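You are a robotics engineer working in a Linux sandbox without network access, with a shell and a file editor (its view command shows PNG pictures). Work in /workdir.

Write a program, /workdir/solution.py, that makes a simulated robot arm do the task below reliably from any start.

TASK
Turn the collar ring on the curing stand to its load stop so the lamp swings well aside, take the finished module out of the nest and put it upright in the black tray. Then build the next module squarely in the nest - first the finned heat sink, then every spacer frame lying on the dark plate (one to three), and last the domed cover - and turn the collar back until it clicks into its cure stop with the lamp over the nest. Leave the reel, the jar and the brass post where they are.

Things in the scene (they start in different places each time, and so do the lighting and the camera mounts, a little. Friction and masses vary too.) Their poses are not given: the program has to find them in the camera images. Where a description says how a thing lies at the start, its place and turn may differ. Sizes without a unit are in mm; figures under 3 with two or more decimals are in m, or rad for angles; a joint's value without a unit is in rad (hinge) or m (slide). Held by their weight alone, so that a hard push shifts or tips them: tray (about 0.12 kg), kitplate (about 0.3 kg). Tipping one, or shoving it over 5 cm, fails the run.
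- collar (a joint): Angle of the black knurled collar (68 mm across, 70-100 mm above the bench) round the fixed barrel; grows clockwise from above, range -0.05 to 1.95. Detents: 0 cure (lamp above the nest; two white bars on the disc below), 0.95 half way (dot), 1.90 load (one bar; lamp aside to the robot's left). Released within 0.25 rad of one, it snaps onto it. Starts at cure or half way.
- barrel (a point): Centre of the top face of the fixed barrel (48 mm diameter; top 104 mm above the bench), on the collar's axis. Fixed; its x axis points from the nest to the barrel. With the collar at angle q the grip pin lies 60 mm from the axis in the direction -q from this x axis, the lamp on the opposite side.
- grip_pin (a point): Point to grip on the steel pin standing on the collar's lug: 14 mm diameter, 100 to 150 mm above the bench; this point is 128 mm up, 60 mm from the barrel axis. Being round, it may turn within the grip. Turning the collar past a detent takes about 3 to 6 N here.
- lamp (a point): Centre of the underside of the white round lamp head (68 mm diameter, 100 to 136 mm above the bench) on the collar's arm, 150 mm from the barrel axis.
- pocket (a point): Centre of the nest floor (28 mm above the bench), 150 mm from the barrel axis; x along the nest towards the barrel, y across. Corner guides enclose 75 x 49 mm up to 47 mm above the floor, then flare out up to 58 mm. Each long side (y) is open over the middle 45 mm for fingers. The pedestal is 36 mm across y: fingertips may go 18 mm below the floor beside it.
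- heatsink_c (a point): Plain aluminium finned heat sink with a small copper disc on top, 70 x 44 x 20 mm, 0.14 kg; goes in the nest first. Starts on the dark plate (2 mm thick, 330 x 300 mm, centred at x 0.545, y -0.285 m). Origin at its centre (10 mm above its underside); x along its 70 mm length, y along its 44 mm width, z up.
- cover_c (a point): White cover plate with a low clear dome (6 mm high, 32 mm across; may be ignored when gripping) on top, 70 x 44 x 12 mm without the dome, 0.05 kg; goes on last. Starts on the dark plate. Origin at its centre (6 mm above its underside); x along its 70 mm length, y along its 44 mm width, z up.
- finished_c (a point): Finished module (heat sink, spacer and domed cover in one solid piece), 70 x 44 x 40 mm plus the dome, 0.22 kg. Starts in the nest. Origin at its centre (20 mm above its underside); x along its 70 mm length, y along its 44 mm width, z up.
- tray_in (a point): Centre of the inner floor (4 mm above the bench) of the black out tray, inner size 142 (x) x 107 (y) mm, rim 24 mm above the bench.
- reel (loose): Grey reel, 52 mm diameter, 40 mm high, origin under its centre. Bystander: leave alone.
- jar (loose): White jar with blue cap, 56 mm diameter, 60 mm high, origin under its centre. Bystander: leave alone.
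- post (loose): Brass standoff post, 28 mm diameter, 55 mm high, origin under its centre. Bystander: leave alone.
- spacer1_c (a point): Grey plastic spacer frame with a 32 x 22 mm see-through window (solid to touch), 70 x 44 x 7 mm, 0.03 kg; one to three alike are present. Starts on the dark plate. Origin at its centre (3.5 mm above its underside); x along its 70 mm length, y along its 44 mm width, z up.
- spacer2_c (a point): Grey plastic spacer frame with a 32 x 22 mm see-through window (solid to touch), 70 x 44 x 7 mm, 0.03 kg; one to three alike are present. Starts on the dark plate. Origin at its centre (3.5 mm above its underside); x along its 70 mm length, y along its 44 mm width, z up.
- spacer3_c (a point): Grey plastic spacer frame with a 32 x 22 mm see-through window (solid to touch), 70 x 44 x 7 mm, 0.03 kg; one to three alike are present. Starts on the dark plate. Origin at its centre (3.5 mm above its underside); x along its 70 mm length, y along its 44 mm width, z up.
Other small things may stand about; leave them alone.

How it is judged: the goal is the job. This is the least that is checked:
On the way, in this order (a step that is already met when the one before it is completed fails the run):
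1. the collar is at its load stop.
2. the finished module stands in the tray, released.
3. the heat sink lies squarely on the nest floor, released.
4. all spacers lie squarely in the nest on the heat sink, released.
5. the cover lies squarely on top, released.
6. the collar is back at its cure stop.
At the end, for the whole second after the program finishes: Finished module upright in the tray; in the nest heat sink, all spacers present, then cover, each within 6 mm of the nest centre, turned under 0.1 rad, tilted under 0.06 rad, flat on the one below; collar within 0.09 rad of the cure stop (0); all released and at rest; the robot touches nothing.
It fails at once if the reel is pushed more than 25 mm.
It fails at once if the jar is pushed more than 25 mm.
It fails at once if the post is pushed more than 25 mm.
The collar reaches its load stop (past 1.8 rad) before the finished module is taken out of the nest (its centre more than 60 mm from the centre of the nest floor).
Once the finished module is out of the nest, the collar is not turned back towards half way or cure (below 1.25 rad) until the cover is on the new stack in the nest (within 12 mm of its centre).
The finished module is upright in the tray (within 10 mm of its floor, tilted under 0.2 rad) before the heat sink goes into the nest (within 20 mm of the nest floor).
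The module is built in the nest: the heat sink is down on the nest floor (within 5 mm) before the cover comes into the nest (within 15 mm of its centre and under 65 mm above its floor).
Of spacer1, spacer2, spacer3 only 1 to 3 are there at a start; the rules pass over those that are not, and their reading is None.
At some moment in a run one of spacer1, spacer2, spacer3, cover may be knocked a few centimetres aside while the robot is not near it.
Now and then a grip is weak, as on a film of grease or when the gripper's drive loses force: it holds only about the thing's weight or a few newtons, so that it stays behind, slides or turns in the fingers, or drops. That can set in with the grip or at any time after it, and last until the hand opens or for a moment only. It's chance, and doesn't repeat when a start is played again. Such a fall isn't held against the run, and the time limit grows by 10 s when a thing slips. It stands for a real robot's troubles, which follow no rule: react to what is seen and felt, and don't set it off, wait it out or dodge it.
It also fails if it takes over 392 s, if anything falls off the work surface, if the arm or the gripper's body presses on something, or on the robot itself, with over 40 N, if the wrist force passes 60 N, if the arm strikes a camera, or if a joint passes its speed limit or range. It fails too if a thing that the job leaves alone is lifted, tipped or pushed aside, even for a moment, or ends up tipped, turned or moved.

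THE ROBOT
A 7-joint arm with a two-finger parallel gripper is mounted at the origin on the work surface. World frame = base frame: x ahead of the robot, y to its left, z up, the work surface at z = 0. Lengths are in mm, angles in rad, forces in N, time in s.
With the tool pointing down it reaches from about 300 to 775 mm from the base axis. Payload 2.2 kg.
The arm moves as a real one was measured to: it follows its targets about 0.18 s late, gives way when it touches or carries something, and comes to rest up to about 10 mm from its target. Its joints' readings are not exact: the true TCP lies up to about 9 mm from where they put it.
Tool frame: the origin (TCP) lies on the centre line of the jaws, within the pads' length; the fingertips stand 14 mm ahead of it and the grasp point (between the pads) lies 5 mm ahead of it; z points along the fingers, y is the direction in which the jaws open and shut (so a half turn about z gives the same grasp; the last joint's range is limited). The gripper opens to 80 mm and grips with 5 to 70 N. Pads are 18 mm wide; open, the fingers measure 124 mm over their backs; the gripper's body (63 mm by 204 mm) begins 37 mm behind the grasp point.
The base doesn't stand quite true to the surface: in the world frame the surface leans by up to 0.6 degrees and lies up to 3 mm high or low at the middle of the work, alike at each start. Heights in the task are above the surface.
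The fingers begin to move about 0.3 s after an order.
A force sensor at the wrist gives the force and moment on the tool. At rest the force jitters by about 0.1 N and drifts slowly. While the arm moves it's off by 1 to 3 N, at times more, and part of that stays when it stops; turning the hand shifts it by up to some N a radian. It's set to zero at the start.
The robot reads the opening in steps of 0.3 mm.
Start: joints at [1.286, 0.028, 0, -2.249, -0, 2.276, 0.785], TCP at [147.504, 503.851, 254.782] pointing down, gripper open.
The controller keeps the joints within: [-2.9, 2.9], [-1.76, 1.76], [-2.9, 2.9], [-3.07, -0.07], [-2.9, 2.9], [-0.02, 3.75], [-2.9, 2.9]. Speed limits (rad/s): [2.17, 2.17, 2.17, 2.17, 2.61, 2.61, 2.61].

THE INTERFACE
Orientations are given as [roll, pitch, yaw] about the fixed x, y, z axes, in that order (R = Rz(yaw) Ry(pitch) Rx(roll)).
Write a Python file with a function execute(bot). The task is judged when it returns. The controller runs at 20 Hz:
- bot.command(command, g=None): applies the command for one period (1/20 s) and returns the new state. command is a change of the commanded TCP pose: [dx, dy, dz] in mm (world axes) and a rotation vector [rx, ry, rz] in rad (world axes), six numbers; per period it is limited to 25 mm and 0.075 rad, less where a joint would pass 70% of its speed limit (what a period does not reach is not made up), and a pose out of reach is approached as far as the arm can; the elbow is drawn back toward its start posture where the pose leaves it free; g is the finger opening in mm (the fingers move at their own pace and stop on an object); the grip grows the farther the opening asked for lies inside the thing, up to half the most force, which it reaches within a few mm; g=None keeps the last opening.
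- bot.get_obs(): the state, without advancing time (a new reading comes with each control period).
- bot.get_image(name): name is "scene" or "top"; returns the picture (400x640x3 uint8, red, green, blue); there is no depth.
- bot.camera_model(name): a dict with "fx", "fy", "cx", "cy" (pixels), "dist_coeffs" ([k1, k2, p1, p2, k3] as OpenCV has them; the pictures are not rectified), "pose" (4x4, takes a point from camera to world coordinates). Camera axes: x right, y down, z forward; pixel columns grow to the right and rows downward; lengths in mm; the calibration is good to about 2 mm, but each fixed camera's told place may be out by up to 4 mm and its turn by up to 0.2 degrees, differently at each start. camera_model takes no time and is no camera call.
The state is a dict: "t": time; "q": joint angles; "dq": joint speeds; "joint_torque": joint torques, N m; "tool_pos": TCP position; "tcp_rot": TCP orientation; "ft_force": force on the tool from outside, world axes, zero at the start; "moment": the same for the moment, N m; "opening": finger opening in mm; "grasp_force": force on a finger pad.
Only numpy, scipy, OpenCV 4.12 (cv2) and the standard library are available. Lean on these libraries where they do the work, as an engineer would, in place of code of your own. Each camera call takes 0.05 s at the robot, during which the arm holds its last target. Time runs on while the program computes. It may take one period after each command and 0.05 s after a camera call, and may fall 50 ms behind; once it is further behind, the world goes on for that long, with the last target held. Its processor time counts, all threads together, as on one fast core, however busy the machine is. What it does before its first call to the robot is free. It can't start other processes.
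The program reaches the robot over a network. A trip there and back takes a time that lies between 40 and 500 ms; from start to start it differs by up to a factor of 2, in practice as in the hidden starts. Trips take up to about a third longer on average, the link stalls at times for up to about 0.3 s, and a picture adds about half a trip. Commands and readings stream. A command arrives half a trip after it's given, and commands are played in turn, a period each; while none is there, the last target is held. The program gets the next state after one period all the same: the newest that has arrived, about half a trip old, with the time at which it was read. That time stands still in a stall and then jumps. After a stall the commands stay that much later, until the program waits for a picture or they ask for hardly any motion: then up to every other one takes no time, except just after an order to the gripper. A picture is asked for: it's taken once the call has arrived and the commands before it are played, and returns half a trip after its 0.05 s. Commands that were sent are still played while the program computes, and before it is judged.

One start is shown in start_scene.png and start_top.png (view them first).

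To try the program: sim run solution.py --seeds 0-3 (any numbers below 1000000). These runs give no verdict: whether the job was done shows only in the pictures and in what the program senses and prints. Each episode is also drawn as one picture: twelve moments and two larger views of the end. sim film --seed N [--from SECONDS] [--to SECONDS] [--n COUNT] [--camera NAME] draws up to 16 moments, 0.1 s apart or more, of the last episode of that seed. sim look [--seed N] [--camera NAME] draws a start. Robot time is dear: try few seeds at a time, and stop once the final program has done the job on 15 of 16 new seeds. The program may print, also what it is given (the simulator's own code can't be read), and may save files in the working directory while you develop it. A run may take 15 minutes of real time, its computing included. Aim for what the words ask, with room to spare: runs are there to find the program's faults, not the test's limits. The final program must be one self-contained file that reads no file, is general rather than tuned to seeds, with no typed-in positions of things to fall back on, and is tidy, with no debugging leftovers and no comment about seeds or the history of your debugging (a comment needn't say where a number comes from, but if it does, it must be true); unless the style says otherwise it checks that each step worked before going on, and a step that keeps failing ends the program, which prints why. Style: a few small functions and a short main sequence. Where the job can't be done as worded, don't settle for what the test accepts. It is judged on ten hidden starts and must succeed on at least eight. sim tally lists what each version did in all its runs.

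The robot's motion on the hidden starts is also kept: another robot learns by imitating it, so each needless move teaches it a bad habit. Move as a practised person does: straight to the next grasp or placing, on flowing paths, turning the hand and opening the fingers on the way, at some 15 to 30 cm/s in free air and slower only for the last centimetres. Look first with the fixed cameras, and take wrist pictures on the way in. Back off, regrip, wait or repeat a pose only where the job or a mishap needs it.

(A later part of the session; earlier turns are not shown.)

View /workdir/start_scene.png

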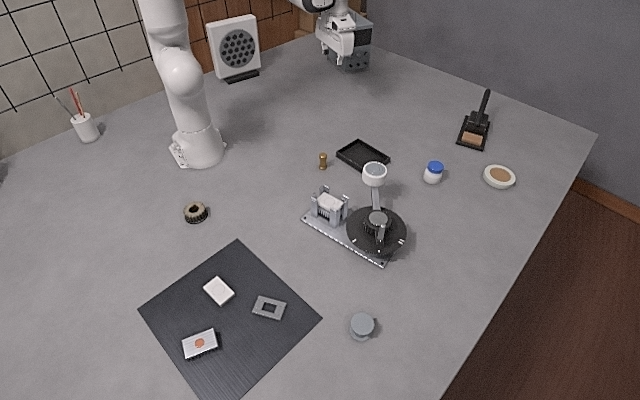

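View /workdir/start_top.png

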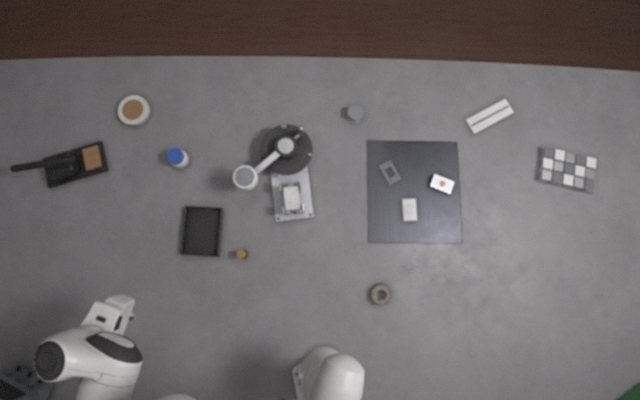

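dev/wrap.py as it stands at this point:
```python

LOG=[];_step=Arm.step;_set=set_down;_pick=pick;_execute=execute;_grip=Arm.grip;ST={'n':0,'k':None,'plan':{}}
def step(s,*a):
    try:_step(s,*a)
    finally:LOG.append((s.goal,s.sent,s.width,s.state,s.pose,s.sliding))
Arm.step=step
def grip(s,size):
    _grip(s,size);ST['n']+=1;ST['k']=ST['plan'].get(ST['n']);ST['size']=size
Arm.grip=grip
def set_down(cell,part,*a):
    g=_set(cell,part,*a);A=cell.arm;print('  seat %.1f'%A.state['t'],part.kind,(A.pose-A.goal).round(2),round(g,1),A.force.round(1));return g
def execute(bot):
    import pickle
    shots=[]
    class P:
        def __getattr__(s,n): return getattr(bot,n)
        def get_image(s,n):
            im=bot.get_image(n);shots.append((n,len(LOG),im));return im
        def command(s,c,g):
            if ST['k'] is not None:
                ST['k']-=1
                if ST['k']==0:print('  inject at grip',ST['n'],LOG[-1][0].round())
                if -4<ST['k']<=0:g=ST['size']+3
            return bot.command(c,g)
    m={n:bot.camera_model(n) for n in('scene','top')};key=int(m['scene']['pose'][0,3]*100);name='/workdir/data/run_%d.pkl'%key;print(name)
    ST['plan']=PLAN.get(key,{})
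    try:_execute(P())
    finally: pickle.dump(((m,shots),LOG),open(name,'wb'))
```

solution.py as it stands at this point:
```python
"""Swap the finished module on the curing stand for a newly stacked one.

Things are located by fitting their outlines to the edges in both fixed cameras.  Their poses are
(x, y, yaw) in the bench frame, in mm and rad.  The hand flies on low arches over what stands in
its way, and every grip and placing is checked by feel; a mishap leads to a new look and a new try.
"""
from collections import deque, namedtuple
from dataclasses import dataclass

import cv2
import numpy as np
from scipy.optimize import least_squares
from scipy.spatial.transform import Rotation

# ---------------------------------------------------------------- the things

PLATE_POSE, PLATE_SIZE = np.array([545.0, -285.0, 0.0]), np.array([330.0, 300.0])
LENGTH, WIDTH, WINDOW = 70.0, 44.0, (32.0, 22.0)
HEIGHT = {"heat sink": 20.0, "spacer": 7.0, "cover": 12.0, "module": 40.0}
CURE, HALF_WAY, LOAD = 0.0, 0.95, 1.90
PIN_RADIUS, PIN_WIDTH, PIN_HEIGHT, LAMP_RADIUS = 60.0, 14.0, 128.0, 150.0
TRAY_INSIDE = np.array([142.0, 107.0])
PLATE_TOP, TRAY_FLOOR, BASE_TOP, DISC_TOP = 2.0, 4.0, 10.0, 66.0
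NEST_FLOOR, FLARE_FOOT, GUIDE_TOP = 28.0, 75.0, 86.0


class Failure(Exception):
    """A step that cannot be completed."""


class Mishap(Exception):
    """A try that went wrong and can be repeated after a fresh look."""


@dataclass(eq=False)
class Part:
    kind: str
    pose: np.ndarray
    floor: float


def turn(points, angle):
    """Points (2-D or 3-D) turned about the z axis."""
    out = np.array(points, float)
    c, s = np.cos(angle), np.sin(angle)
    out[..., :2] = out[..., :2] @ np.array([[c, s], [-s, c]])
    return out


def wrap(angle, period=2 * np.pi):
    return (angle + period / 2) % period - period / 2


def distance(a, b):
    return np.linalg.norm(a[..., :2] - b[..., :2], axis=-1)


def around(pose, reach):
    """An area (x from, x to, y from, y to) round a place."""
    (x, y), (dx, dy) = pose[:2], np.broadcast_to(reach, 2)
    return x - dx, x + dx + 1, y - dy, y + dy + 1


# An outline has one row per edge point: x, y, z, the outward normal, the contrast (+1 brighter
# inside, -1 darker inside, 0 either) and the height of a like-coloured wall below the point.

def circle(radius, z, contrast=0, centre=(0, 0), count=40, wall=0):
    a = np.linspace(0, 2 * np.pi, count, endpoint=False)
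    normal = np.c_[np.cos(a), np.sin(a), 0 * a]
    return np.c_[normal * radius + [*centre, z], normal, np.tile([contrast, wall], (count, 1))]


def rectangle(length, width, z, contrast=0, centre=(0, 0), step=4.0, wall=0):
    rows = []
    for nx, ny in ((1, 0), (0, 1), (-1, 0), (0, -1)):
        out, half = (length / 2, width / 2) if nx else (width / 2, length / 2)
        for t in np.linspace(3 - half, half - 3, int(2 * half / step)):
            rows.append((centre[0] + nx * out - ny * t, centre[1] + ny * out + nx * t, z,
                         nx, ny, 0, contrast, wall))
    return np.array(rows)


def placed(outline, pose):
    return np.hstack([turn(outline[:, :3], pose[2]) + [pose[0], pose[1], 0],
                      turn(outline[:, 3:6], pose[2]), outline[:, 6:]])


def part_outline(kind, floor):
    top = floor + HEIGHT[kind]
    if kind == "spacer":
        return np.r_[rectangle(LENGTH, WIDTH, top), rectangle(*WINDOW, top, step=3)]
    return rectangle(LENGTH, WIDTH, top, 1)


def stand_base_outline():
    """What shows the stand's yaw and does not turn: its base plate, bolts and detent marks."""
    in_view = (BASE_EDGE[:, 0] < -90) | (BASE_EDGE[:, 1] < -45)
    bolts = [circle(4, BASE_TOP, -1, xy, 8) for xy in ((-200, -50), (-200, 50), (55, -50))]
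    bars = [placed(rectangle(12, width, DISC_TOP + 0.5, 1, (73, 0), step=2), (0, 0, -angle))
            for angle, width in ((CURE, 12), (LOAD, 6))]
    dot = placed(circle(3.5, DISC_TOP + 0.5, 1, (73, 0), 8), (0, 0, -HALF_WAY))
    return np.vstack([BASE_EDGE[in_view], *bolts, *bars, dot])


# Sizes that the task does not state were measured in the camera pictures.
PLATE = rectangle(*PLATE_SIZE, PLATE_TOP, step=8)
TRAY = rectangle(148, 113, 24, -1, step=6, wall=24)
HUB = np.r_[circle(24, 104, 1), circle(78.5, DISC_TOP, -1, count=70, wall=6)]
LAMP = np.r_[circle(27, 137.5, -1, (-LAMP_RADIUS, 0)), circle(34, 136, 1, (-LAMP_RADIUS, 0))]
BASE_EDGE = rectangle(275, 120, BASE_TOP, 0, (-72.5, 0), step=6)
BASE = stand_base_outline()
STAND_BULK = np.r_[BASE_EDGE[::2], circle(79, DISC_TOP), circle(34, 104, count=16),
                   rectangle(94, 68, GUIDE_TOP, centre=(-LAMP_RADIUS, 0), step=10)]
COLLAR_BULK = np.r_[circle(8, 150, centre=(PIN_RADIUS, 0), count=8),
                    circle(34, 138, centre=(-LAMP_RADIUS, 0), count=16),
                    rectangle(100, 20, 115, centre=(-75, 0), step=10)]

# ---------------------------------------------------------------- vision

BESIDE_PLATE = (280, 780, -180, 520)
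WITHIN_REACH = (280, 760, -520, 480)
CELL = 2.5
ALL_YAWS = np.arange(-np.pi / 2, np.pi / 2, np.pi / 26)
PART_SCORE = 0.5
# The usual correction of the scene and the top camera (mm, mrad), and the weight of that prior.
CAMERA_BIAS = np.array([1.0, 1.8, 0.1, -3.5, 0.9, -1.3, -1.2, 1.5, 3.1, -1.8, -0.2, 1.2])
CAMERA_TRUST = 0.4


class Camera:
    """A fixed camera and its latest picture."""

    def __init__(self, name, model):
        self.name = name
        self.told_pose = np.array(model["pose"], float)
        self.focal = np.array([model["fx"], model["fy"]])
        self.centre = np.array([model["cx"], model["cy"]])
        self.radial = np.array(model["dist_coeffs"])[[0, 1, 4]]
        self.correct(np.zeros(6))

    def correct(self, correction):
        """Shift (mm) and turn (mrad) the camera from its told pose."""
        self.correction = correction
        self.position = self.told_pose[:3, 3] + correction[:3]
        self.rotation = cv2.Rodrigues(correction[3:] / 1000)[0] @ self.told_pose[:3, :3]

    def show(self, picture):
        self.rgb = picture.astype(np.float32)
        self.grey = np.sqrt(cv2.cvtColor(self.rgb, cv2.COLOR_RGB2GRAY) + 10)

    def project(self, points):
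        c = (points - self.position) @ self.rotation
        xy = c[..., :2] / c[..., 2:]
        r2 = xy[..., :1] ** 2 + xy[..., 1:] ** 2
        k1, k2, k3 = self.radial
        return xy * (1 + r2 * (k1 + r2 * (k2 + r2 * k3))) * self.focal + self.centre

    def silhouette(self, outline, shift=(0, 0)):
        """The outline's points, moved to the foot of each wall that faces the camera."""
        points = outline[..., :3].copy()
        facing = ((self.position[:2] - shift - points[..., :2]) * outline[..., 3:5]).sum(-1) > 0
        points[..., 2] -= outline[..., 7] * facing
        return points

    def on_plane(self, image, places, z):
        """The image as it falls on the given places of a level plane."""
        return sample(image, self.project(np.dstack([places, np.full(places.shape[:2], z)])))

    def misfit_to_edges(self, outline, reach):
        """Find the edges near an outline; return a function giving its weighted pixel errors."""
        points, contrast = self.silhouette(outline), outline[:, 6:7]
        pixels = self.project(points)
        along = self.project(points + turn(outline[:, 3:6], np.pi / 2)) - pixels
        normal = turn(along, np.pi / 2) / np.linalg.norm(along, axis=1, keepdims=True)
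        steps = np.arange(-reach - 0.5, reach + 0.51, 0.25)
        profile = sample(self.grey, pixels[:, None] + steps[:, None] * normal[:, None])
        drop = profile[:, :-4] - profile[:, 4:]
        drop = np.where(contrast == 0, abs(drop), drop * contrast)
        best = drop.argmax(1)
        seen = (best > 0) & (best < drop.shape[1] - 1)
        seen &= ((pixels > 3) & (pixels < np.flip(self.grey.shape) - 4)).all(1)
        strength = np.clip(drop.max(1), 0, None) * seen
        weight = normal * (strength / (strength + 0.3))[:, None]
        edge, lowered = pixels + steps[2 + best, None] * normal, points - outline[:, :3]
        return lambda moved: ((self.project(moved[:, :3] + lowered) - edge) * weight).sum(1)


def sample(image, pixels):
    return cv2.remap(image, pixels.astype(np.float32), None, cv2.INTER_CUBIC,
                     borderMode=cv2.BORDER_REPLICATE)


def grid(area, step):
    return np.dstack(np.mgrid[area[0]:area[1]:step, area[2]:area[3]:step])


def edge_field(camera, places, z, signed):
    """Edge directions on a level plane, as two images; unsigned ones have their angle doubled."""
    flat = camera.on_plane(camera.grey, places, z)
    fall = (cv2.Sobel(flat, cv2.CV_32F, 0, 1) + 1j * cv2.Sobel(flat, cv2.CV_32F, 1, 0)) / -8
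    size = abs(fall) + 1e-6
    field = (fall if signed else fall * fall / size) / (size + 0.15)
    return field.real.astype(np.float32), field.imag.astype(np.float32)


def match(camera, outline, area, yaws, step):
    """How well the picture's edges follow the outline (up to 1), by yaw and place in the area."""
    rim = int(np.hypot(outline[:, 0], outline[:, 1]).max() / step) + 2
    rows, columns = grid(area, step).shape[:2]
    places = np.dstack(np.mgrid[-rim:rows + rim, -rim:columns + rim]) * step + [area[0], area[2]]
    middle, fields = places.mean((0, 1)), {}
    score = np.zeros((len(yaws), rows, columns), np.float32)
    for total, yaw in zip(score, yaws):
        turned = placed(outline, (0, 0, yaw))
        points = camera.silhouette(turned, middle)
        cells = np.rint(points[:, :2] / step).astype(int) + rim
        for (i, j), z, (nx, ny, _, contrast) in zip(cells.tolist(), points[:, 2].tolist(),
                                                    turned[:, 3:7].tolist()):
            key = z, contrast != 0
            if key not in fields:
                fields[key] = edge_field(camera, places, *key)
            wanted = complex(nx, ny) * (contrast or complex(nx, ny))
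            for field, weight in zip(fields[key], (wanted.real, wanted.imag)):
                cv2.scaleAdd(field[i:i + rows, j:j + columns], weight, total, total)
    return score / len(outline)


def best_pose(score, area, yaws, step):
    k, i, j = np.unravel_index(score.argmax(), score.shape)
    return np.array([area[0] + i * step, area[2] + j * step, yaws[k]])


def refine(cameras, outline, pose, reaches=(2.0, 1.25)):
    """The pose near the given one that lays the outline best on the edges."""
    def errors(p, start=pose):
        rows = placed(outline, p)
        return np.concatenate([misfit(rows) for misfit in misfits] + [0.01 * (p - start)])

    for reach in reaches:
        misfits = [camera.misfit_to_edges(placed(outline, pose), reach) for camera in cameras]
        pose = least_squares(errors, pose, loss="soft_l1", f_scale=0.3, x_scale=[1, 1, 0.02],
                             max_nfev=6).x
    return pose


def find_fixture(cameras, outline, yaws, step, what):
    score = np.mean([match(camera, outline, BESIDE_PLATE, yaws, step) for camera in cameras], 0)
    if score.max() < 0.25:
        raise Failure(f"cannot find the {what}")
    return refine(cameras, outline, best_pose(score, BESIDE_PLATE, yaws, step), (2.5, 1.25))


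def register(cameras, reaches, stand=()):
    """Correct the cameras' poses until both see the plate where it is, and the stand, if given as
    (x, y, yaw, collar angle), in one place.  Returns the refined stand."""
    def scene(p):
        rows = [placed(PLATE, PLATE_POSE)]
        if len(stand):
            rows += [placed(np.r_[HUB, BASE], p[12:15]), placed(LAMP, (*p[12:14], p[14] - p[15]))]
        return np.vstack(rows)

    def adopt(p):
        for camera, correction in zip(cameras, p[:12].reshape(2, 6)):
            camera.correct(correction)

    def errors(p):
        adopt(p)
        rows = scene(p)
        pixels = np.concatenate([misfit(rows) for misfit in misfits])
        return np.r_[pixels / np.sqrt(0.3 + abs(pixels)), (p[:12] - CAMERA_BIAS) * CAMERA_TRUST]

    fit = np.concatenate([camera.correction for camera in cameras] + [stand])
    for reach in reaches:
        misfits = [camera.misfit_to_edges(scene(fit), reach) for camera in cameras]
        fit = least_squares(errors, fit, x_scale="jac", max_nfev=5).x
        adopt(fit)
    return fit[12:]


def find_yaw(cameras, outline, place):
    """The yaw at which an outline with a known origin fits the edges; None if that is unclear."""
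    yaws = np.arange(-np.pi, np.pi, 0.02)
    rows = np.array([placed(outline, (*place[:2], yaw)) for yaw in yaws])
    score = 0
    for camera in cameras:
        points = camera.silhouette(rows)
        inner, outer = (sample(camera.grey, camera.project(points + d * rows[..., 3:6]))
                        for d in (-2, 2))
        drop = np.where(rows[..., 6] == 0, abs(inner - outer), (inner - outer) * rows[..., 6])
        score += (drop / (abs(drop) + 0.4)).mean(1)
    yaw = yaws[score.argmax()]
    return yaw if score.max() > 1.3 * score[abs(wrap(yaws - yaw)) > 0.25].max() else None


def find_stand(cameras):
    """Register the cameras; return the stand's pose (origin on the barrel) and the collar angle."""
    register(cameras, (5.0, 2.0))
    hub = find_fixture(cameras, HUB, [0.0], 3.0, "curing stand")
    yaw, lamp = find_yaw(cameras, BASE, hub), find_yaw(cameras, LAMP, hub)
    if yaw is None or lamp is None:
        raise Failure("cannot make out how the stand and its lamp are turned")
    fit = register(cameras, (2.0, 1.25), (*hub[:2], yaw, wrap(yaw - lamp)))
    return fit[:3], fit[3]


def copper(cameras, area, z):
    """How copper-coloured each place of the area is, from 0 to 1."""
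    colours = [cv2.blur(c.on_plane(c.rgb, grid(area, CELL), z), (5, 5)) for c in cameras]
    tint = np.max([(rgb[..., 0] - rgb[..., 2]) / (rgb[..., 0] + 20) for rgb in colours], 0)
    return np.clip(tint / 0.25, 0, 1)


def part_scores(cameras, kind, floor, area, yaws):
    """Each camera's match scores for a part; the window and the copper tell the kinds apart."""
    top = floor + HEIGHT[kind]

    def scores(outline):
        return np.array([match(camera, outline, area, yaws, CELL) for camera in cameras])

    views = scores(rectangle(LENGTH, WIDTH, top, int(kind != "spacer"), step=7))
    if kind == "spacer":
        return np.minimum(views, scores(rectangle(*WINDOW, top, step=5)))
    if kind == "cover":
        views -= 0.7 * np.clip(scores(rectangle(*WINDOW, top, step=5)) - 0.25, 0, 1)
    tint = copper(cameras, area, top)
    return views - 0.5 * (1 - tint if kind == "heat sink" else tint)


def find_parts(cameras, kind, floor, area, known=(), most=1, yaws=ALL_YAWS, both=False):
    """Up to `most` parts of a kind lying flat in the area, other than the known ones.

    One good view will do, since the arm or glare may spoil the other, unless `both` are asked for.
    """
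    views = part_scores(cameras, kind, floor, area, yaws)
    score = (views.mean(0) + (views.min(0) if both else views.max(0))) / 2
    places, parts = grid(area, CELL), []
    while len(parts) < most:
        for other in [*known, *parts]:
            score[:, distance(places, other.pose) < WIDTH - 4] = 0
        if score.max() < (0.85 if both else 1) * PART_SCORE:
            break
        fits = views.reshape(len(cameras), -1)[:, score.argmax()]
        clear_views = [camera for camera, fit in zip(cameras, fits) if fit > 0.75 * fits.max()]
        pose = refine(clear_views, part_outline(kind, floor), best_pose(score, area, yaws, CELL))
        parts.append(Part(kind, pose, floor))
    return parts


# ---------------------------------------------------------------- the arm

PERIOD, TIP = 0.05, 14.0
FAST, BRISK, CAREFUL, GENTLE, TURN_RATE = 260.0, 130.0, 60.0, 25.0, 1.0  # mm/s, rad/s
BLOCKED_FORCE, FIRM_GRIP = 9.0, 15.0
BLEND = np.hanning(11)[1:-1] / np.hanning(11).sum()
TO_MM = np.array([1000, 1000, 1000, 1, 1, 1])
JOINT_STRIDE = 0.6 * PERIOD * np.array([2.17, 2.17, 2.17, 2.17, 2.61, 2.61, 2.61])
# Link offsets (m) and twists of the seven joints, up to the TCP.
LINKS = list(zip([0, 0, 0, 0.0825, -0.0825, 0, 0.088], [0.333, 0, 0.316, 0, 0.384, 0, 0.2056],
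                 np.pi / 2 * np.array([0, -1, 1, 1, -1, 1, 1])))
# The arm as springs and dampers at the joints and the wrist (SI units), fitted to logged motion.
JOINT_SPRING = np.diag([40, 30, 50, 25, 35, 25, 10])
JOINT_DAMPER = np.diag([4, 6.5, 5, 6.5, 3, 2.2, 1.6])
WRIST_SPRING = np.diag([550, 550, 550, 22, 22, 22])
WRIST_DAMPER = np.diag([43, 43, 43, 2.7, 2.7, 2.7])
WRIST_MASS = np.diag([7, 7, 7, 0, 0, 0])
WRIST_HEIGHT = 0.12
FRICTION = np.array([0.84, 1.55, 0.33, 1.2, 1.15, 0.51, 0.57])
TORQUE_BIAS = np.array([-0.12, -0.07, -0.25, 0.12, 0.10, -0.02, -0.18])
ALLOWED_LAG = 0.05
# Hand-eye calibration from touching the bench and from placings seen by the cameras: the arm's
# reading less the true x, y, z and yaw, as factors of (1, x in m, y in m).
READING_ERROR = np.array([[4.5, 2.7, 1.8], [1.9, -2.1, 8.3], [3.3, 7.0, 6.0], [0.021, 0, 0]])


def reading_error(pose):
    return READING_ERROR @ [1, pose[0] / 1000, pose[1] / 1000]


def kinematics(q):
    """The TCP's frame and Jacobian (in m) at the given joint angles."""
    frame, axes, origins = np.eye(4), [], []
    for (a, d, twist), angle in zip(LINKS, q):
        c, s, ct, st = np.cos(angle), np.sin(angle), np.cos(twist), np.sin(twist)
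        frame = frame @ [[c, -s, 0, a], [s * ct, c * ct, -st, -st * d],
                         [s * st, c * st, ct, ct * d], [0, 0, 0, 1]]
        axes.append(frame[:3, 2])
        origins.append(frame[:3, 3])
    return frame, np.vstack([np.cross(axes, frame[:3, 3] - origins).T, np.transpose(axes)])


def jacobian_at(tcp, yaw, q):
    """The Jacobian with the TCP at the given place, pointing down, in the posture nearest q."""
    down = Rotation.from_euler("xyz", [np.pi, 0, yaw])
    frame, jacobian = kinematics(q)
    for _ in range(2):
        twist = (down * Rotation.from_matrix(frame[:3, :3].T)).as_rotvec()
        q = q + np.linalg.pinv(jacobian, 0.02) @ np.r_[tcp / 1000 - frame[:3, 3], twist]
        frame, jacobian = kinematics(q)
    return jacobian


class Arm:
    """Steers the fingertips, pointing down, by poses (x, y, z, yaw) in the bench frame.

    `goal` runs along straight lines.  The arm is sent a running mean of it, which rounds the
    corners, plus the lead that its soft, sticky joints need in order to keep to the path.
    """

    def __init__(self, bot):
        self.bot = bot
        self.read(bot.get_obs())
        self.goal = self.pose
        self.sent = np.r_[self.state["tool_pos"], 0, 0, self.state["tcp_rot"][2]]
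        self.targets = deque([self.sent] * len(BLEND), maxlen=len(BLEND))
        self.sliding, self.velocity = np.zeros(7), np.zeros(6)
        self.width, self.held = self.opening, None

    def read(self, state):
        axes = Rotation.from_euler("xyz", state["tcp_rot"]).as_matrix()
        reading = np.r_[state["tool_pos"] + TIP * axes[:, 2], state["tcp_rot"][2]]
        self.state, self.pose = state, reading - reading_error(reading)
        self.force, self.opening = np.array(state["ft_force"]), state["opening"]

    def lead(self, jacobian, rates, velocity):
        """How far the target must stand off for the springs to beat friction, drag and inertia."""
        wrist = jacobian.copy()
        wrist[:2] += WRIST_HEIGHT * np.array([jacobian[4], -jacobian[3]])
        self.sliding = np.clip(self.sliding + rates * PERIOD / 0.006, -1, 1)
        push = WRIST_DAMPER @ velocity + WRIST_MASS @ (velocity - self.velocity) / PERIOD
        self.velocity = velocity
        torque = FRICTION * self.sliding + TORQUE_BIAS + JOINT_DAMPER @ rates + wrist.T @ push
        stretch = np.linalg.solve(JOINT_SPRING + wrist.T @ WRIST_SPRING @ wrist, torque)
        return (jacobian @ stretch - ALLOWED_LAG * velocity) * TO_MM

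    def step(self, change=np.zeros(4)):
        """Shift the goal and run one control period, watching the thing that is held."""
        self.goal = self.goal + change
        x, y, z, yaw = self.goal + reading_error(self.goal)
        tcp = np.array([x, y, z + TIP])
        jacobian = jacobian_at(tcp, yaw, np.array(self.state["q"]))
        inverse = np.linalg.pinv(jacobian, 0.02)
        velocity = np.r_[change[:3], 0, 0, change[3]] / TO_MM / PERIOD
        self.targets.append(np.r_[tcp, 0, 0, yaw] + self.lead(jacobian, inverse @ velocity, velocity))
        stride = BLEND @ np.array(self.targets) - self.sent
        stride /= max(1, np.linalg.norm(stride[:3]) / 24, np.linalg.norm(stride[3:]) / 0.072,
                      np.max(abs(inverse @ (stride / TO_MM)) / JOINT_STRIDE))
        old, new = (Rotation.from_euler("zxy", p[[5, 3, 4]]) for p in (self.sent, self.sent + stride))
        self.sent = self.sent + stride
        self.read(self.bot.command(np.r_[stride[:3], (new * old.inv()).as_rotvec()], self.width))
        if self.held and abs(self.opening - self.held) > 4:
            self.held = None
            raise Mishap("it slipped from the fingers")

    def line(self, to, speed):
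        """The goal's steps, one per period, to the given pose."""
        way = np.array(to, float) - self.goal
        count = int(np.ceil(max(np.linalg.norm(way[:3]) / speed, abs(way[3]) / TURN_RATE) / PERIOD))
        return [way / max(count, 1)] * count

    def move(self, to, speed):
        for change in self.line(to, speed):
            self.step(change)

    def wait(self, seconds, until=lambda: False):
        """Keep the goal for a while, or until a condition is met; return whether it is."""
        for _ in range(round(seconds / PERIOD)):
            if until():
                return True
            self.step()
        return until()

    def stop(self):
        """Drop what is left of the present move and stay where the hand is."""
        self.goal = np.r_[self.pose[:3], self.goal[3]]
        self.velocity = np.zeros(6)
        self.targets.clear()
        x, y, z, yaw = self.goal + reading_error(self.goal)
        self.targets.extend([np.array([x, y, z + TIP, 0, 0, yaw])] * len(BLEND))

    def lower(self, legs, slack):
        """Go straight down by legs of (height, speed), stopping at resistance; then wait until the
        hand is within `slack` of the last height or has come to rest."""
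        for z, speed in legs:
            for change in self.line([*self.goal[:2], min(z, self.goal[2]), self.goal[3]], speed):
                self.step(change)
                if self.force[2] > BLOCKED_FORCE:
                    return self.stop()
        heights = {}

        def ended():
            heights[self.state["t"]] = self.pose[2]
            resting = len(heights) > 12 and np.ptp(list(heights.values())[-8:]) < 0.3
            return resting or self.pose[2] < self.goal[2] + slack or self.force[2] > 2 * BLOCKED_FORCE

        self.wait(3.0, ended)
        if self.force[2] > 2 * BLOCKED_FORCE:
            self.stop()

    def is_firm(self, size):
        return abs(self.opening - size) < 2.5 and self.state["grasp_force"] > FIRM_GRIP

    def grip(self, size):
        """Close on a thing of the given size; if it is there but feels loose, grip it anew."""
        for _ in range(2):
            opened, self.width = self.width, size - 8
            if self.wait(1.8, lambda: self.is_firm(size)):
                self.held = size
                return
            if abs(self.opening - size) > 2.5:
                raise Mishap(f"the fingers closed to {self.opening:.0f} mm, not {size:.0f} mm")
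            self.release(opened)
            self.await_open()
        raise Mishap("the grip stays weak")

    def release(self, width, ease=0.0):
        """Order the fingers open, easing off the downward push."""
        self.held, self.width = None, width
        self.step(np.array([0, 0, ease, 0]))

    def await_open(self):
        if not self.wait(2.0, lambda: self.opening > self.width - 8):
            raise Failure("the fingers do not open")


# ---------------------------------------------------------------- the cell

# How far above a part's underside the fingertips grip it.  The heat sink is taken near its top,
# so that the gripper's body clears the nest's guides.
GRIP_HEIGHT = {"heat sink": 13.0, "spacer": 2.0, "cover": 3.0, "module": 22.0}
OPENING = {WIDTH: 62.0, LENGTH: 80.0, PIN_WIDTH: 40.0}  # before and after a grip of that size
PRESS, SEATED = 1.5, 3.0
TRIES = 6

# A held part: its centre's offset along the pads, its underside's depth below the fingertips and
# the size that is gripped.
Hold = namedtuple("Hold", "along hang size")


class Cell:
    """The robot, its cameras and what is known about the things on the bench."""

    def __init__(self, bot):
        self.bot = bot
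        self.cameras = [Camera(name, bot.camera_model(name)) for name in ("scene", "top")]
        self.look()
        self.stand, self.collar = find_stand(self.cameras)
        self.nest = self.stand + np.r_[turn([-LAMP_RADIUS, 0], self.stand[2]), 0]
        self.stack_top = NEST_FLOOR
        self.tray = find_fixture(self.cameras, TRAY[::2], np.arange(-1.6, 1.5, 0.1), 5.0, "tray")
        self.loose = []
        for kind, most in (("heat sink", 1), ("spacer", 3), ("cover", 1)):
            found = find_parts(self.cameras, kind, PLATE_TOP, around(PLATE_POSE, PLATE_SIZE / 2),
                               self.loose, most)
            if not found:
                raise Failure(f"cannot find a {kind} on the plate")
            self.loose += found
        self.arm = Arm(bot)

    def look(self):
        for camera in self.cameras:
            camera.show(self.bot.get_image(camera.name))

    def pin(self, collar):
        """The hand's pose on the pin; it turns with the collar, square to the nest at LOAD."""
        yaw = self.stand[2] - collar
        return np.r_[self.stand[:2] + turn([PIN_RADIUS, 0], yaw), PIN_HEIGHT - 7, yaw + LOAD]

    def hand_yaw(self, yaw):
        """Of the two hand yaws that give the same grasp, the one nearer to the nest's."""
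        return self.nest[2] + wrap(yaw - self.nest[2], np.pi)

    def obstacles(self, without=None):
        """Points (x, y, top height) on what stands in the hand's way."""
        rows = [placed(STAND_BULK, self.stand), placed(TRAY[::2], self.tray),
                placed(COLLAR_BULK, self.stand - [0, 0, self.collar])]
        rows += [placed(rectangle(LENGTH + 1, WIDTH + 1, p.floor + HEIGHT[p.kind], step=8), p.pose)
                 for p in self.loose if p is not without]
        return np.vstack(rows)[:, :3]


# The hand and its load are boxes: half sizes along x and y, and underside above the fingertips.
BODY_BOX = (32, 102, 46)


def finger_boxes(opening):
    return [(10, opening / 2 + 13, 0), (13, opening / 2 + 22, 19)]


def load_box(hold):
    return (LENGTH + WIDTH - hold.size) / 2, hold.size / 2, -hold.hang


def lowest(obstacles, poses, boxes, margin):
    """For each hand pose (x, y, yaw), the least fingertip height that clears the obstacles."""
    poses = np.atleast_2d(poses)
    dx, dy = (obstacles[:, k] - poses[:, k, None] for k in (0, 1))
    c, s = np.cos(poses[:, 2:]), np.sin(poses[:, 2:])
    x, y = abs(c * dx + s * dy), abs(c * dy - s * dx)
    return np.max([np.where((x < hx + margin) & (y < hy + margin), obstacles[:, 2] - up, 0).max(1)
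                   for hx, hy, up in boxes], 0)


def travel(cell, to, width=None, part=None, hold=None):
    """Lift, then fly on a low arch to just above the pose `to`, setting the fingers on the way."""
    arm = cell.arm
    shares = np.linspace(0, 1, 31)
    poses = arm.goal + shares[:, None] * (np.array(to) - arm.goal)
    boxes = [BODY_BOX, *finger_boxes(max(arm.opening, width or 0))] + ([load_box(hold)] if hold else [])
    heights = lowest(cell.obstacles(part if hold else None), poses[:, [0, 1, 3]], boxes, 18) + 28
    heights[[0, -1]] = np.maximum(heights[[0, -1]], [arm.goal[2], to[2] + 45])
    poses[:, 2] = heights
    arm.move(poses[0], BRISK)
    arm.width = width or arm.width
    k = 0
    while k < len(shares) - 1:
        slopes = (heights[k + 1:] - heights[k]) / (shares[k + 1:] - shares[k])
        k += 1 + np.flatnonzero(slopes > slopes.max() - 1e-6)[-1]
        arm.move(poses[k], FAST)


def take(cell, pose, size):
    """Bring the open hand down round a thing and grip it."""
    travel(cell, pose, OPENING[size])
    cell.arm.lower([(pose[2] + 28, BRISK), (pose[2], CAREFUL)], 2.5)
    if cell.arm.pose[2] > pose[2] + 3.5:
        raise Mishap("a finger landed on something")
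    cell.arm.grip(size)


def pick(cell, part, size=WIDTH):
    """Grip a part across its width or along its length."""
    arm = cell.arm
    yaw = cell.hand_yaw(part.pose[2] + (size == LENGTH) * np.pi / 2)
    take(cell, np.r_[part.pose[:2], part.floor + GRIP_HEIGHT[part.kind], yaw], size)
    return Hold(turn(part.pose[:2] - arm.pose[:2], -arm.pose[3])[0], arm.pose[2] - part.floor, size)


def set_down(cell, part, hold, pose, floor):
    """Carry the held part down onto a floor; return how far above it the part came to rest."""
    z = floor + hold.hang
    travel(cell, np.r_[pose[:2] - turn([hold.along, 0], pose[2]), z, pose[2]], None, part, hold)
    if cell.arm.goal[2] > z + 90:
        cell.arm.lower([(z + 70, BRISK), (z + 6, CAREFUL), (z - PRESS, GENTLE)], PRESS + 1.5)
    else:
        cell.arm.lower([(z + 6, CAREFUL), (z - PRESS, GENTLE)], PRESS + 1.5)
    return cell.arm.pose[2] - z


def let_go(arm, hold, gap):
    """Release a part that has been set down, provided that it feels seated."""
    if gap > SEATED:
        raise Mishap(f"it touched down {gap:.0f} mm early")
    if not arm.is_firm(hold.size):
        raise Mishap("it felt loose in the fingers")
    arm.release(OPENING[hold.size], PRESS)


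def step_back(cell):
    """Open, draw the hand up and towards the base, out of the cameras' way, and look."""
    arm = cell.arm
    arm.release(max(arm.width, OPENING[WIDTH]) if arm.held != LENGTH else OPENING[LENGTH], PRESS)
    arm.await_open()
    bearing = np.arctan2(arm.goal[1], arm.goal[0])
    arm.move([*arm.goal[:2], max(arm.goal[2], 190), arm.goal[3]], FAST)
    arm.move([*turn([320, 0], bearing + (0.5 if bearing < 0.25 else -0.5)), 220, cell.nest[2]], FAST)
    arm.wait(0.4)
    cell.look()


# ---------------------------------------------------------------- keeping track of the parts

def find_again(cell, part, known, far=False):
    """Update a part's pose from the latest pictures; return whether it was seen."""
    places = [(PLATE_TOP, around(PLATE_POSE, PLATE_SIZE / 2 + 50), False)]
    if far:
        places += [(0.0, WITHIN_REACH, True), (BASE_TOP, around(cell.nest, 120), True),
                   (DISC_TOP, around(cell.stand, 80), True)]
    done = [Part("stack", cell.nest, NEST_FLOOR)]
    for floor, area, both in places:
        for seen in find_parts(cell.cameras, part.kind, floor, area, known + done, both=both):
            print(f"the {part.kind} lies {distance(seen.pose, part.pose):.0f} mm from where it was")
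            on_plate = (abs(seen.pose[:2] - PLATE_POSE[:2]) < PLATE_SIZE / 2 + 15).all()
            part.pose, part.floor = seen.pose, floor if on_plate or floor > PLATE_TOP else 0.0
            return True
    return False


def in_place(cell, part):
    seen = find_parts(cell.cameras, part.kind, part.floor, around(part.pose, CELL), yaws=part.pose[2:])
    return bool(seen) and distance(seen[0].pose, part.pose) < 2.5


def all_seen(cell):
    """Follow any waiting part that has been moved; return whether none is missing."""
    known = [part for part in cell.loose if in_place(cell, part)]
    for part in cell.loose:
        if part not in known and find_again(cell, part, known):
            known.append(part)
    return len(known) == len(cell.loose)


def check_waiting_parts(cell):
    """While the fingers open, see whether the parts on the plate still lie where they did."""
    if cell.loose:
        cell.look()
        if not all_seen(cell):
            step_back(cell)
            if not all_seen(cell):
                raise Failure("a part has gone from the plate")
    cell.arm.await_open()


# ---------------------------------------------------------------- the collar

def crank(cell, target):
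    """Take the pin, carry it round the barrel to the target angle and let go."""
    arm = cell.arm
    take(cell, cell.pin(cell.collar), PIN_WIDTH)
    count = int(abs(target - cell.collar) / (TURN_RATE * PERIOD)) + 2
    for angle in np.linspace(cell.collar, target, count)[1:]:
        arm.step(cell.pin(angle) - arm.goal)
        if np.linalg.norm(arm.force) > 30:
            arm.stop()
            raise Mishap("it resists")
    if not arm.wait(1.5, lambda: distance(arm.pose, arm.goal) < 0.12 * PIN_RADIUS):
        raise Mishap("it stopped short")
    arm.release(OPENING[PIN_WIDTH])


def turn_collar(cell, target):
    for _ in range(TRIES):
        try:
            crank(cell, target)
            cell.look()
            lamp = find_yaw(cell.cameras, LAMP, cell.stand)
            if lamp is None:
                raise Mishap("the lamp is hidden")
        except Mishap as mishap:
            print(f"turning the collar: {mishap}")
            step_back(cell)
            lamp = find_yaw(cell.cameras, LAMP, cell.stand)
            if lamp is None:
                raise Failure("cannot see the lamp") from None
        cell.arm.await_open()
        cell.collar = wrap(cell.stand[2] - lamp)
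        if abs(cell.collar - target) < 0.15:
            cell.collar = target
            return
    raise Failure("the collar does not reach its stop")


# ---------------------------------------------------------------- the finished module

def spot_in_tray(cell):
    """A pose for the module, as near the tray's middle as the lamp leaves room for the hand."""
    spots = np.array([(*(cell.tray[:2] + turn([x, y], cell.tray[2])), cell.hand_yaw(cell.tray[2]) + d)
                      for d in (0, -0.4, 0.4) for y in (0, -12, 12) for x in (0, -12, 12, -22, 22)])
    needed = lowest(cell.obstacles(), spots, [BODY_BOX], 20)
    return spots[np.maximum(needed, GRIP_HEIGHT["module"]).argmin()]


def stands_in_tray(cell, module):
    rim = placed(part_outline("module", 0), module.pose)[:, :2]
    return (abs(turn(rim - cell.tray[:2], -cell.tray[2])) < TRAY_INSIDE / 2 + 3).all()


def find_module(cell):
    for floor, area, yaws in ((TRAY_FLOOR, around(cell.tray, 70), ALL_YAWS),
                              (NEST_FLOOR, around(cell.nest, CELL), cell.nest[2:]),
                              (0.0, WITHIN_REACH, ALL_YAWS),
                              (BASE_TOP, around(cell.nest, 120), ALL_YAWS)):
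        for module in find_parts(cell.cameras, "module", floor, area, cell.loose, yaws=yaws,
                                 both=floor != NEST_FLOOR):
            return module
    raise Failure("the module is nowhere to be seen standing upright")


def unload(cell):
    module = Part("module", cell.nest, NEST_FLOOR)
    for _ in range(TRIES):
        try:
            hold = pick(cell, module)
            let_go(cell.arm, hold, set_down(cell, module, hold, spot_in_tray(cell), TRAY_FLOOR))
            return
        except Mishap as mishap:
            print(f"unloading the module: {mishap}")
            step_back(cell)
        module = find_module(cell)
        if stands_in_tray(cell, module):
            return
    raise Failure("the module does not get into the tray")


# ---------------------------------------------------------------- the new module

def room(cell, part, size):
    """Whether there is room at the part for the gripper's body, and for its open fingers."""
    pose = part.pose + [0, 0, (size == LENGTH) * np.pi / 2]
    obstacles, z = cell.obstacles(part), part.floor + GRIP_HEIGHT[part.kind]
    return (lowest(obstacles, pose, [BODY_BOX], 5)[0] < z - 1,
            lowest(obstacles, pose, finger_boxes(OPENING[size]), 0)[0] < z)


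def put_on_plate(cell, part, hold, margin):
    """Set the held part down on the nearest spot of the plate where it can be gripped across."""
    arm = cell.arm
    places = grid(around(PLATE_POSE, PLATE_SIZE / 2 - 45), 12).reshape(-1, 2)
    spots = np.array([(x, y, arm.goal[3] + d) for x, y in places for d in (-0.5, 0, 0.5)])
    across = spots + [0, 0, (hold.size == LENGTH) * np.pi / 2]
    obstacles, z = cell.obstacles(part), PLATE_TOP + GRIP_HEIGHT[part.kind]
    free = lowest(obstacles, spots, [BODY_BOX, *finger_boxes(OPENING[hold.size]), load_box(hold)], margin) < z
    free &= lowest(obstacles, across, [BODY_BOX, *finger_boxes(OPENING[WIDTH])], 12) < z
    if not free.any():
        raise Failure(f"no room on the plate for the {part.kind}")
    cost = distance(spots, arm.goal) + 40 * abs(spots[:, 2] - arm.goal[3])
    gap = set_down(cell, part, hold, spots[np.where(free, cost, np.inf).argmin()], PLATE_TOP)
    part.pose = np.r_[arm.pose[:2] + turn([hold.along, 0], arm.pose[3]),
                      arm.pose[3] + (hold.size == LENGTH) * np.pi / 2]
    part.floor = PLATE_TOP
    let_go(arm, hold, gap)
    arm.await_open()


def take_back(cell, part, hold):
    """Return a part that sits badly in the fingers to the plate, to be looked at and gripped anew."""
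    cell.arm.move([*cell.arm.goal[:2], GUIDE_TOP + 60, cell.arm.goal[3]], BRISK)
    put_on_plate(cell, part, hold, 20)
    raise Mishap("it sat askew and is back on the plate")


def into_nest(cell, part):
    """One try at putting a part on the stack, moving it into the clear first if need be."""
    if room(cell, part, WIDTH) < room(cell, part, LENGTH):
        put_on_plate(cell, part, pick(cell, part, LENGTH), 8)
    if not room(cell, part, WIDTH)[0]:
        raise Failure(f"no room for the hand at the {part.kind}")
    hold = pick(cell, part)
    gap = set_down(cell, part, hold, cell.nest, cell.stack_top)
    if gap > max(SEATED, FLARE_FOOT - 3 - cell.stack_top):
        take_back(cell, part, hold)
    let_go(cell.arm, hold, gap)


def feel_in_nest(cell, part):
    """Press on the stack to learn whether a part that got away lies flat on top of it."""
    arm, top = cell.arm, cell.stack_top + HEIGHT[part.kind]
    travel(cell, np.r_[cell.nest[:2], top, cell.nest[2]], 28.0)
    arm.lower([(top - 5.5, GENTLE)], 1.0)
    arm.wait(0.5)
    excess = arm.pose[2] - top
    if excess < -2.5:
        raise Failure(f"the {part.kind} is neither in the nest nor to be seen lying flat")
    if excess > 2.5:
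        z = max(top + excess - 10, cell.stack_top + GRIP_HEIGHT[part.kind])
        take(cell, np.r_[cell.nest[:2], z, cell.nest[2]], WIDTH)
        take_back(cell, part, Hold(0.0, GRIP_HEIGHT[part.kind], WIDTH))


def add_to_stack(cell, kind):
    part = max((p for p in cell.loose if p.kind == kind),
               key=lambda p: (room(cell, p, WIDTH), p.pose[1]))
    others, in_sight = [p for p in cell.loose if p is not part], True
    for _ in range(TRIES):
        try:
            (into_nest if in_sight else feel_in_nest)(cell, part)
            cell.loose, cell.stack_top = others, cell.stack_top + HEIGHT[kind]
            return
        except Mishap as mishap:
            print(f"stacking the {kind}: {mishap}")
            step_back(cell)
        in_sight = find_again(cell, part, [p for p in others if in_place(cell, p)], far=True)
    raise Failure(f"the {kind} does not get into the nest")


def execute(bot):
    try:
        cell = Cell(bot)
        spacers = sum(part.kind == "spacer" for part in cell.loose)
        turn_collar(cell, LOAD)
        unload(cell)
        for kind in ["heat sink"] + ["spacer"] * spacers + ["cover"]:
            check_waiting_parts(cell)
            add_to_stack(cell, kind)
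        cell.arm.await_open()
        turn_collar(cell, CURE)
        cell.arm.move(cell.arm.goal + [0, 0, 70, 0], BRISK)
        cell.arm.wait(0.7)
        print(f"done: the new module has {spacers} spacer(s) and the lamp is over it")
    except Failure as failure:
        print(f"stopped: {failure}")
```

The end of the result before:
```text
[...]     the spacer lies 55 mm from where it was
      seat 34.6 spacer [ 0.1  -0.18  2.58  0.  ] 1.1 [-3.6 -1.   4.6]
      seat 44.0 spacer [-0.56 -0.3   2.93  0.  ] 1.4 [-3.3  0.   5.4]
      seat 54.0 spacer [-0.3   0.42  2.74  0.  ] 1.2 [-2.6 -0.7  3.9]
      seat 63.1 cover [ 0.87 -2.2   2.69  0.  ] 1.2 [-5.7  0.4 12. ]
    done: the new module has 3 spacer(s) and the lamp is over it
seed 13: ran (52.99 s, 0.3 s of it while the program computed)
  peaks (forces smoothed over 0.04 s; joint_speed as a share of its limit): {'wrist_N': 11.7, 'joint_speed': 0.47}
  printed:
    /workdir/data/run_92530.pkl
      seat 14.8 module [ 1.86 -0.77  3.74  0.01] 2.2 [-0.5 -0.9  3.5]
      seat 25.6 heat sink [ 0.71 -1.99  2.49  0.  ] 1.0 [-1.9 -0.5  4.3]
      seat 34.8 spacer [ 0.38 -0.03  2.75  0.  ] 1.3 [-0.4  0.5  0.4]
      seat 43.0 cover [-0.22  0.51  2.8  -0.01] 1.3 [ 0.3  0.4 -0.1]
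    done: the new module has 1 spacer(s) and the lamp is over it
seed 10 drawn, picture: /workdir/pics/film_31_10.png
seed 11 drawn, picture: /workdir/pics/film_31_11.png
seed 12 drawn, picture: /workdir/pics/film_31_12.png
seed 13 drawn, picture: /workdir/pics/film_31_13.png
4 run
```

```bash
cd /workdir; python3 - <<'E'
s=open('solution.py').read()
s=s.replace('''    if cell.arm.goal[2] > z + 90:
        cell.arm.lower([(z + 70, BRISK), (z + 6, CAREFUL), (z - PRESS, GENTLE)], PRESS + 1.5)
    else:
        cell.arm.lower([(z + 6, CAREFUL), (z - PRESS, GENTLE)], PRESS + 1.5)
''','''    clear = max(z + 30, GUIDE_TOP + 30 + hold.hang if floor >= NEST_FLOOR else 0)
    cell.arm.lower([(clear, BRISK), (z + 9, CAREFUL), (z - PRESS, GENTLE)], PRESS + 1.5)
''')
open('solution.py','w').write(s)
s=open('dev/wrap.py').read()
s=s.replace("ST['n']+=1;ST['k']=ST['plan'].get(ST['n']);","ST['n']='pin' if size==14 else ST['kind'];ST['k']=(ST['plan'].get(ST['n']) or [None]).pop(0);")
s=s.replace("def set_down","def pick(cell,part,*a):\n    ST['kind']=part.kind;return _pick(cell,part,*a)\ndef set_down").replace("ST['n'],LOG[-1][0].round()","ST['n'],LOG[-1][0].round(),round(LOG[-1][3]['t'],1)")
open('dev/wrap.py','w').write(s)
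E
(cat solution.py dev/wrap.py; echo "PLAN={90476:{'pin':[10],'module':[6,26],'heat sink':[4,24],'spacer':[20,48],'cover':[28]},90075:{'module':[16,40],'heat sink':[44],'spacer':[34,None,36],'cover':[55]}}") > dev/try.py; sim run dev/try.py --seeds 5-6
```

```text
seed 5: ran (27.38 s, 0.43 s of it while the program computed)
  peaks (forces smoothed over 0.04 s; joint_speed as a share of its limit): {'wrist_N': 8.5, 'joint_speed': 0.46}
  printed:
    /workdir/data/run_90476.pkl
      inject at grip pin [641. -48. 121.   0.] 6.7
      inject at grip module [487.  25.  80.  -0.] 12.3
    unloading the module: it slipped from the fingers
      inject at grip module [511. 151. 117.  -0.] 21.1
    unloading the module: it slipped from the fingers
    stopped: the module is nowhere to be seen standing upright
seed 6: ran (19.26 s, 0.39 s of it while the program computed)
  peaks (forces smoothed over 0.04 s; joint_speed as a share of its limit): {'wrist_N': 8.76, 'joint_speed': 0.38}
  printed:
    /workdir/data/run_90075.pkl
      inject at grip module [453.  69. 134.  -0.] 12.8
    unloading the module: it slipped from the fingers
    stopped: the module is nowhere to be seen standing upright
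seed 5 drawn, picture: /workdir/pics/film_33_5.png
seed 6 drawn, picture: /workdir/pics/film_33_6.png
2 run
```

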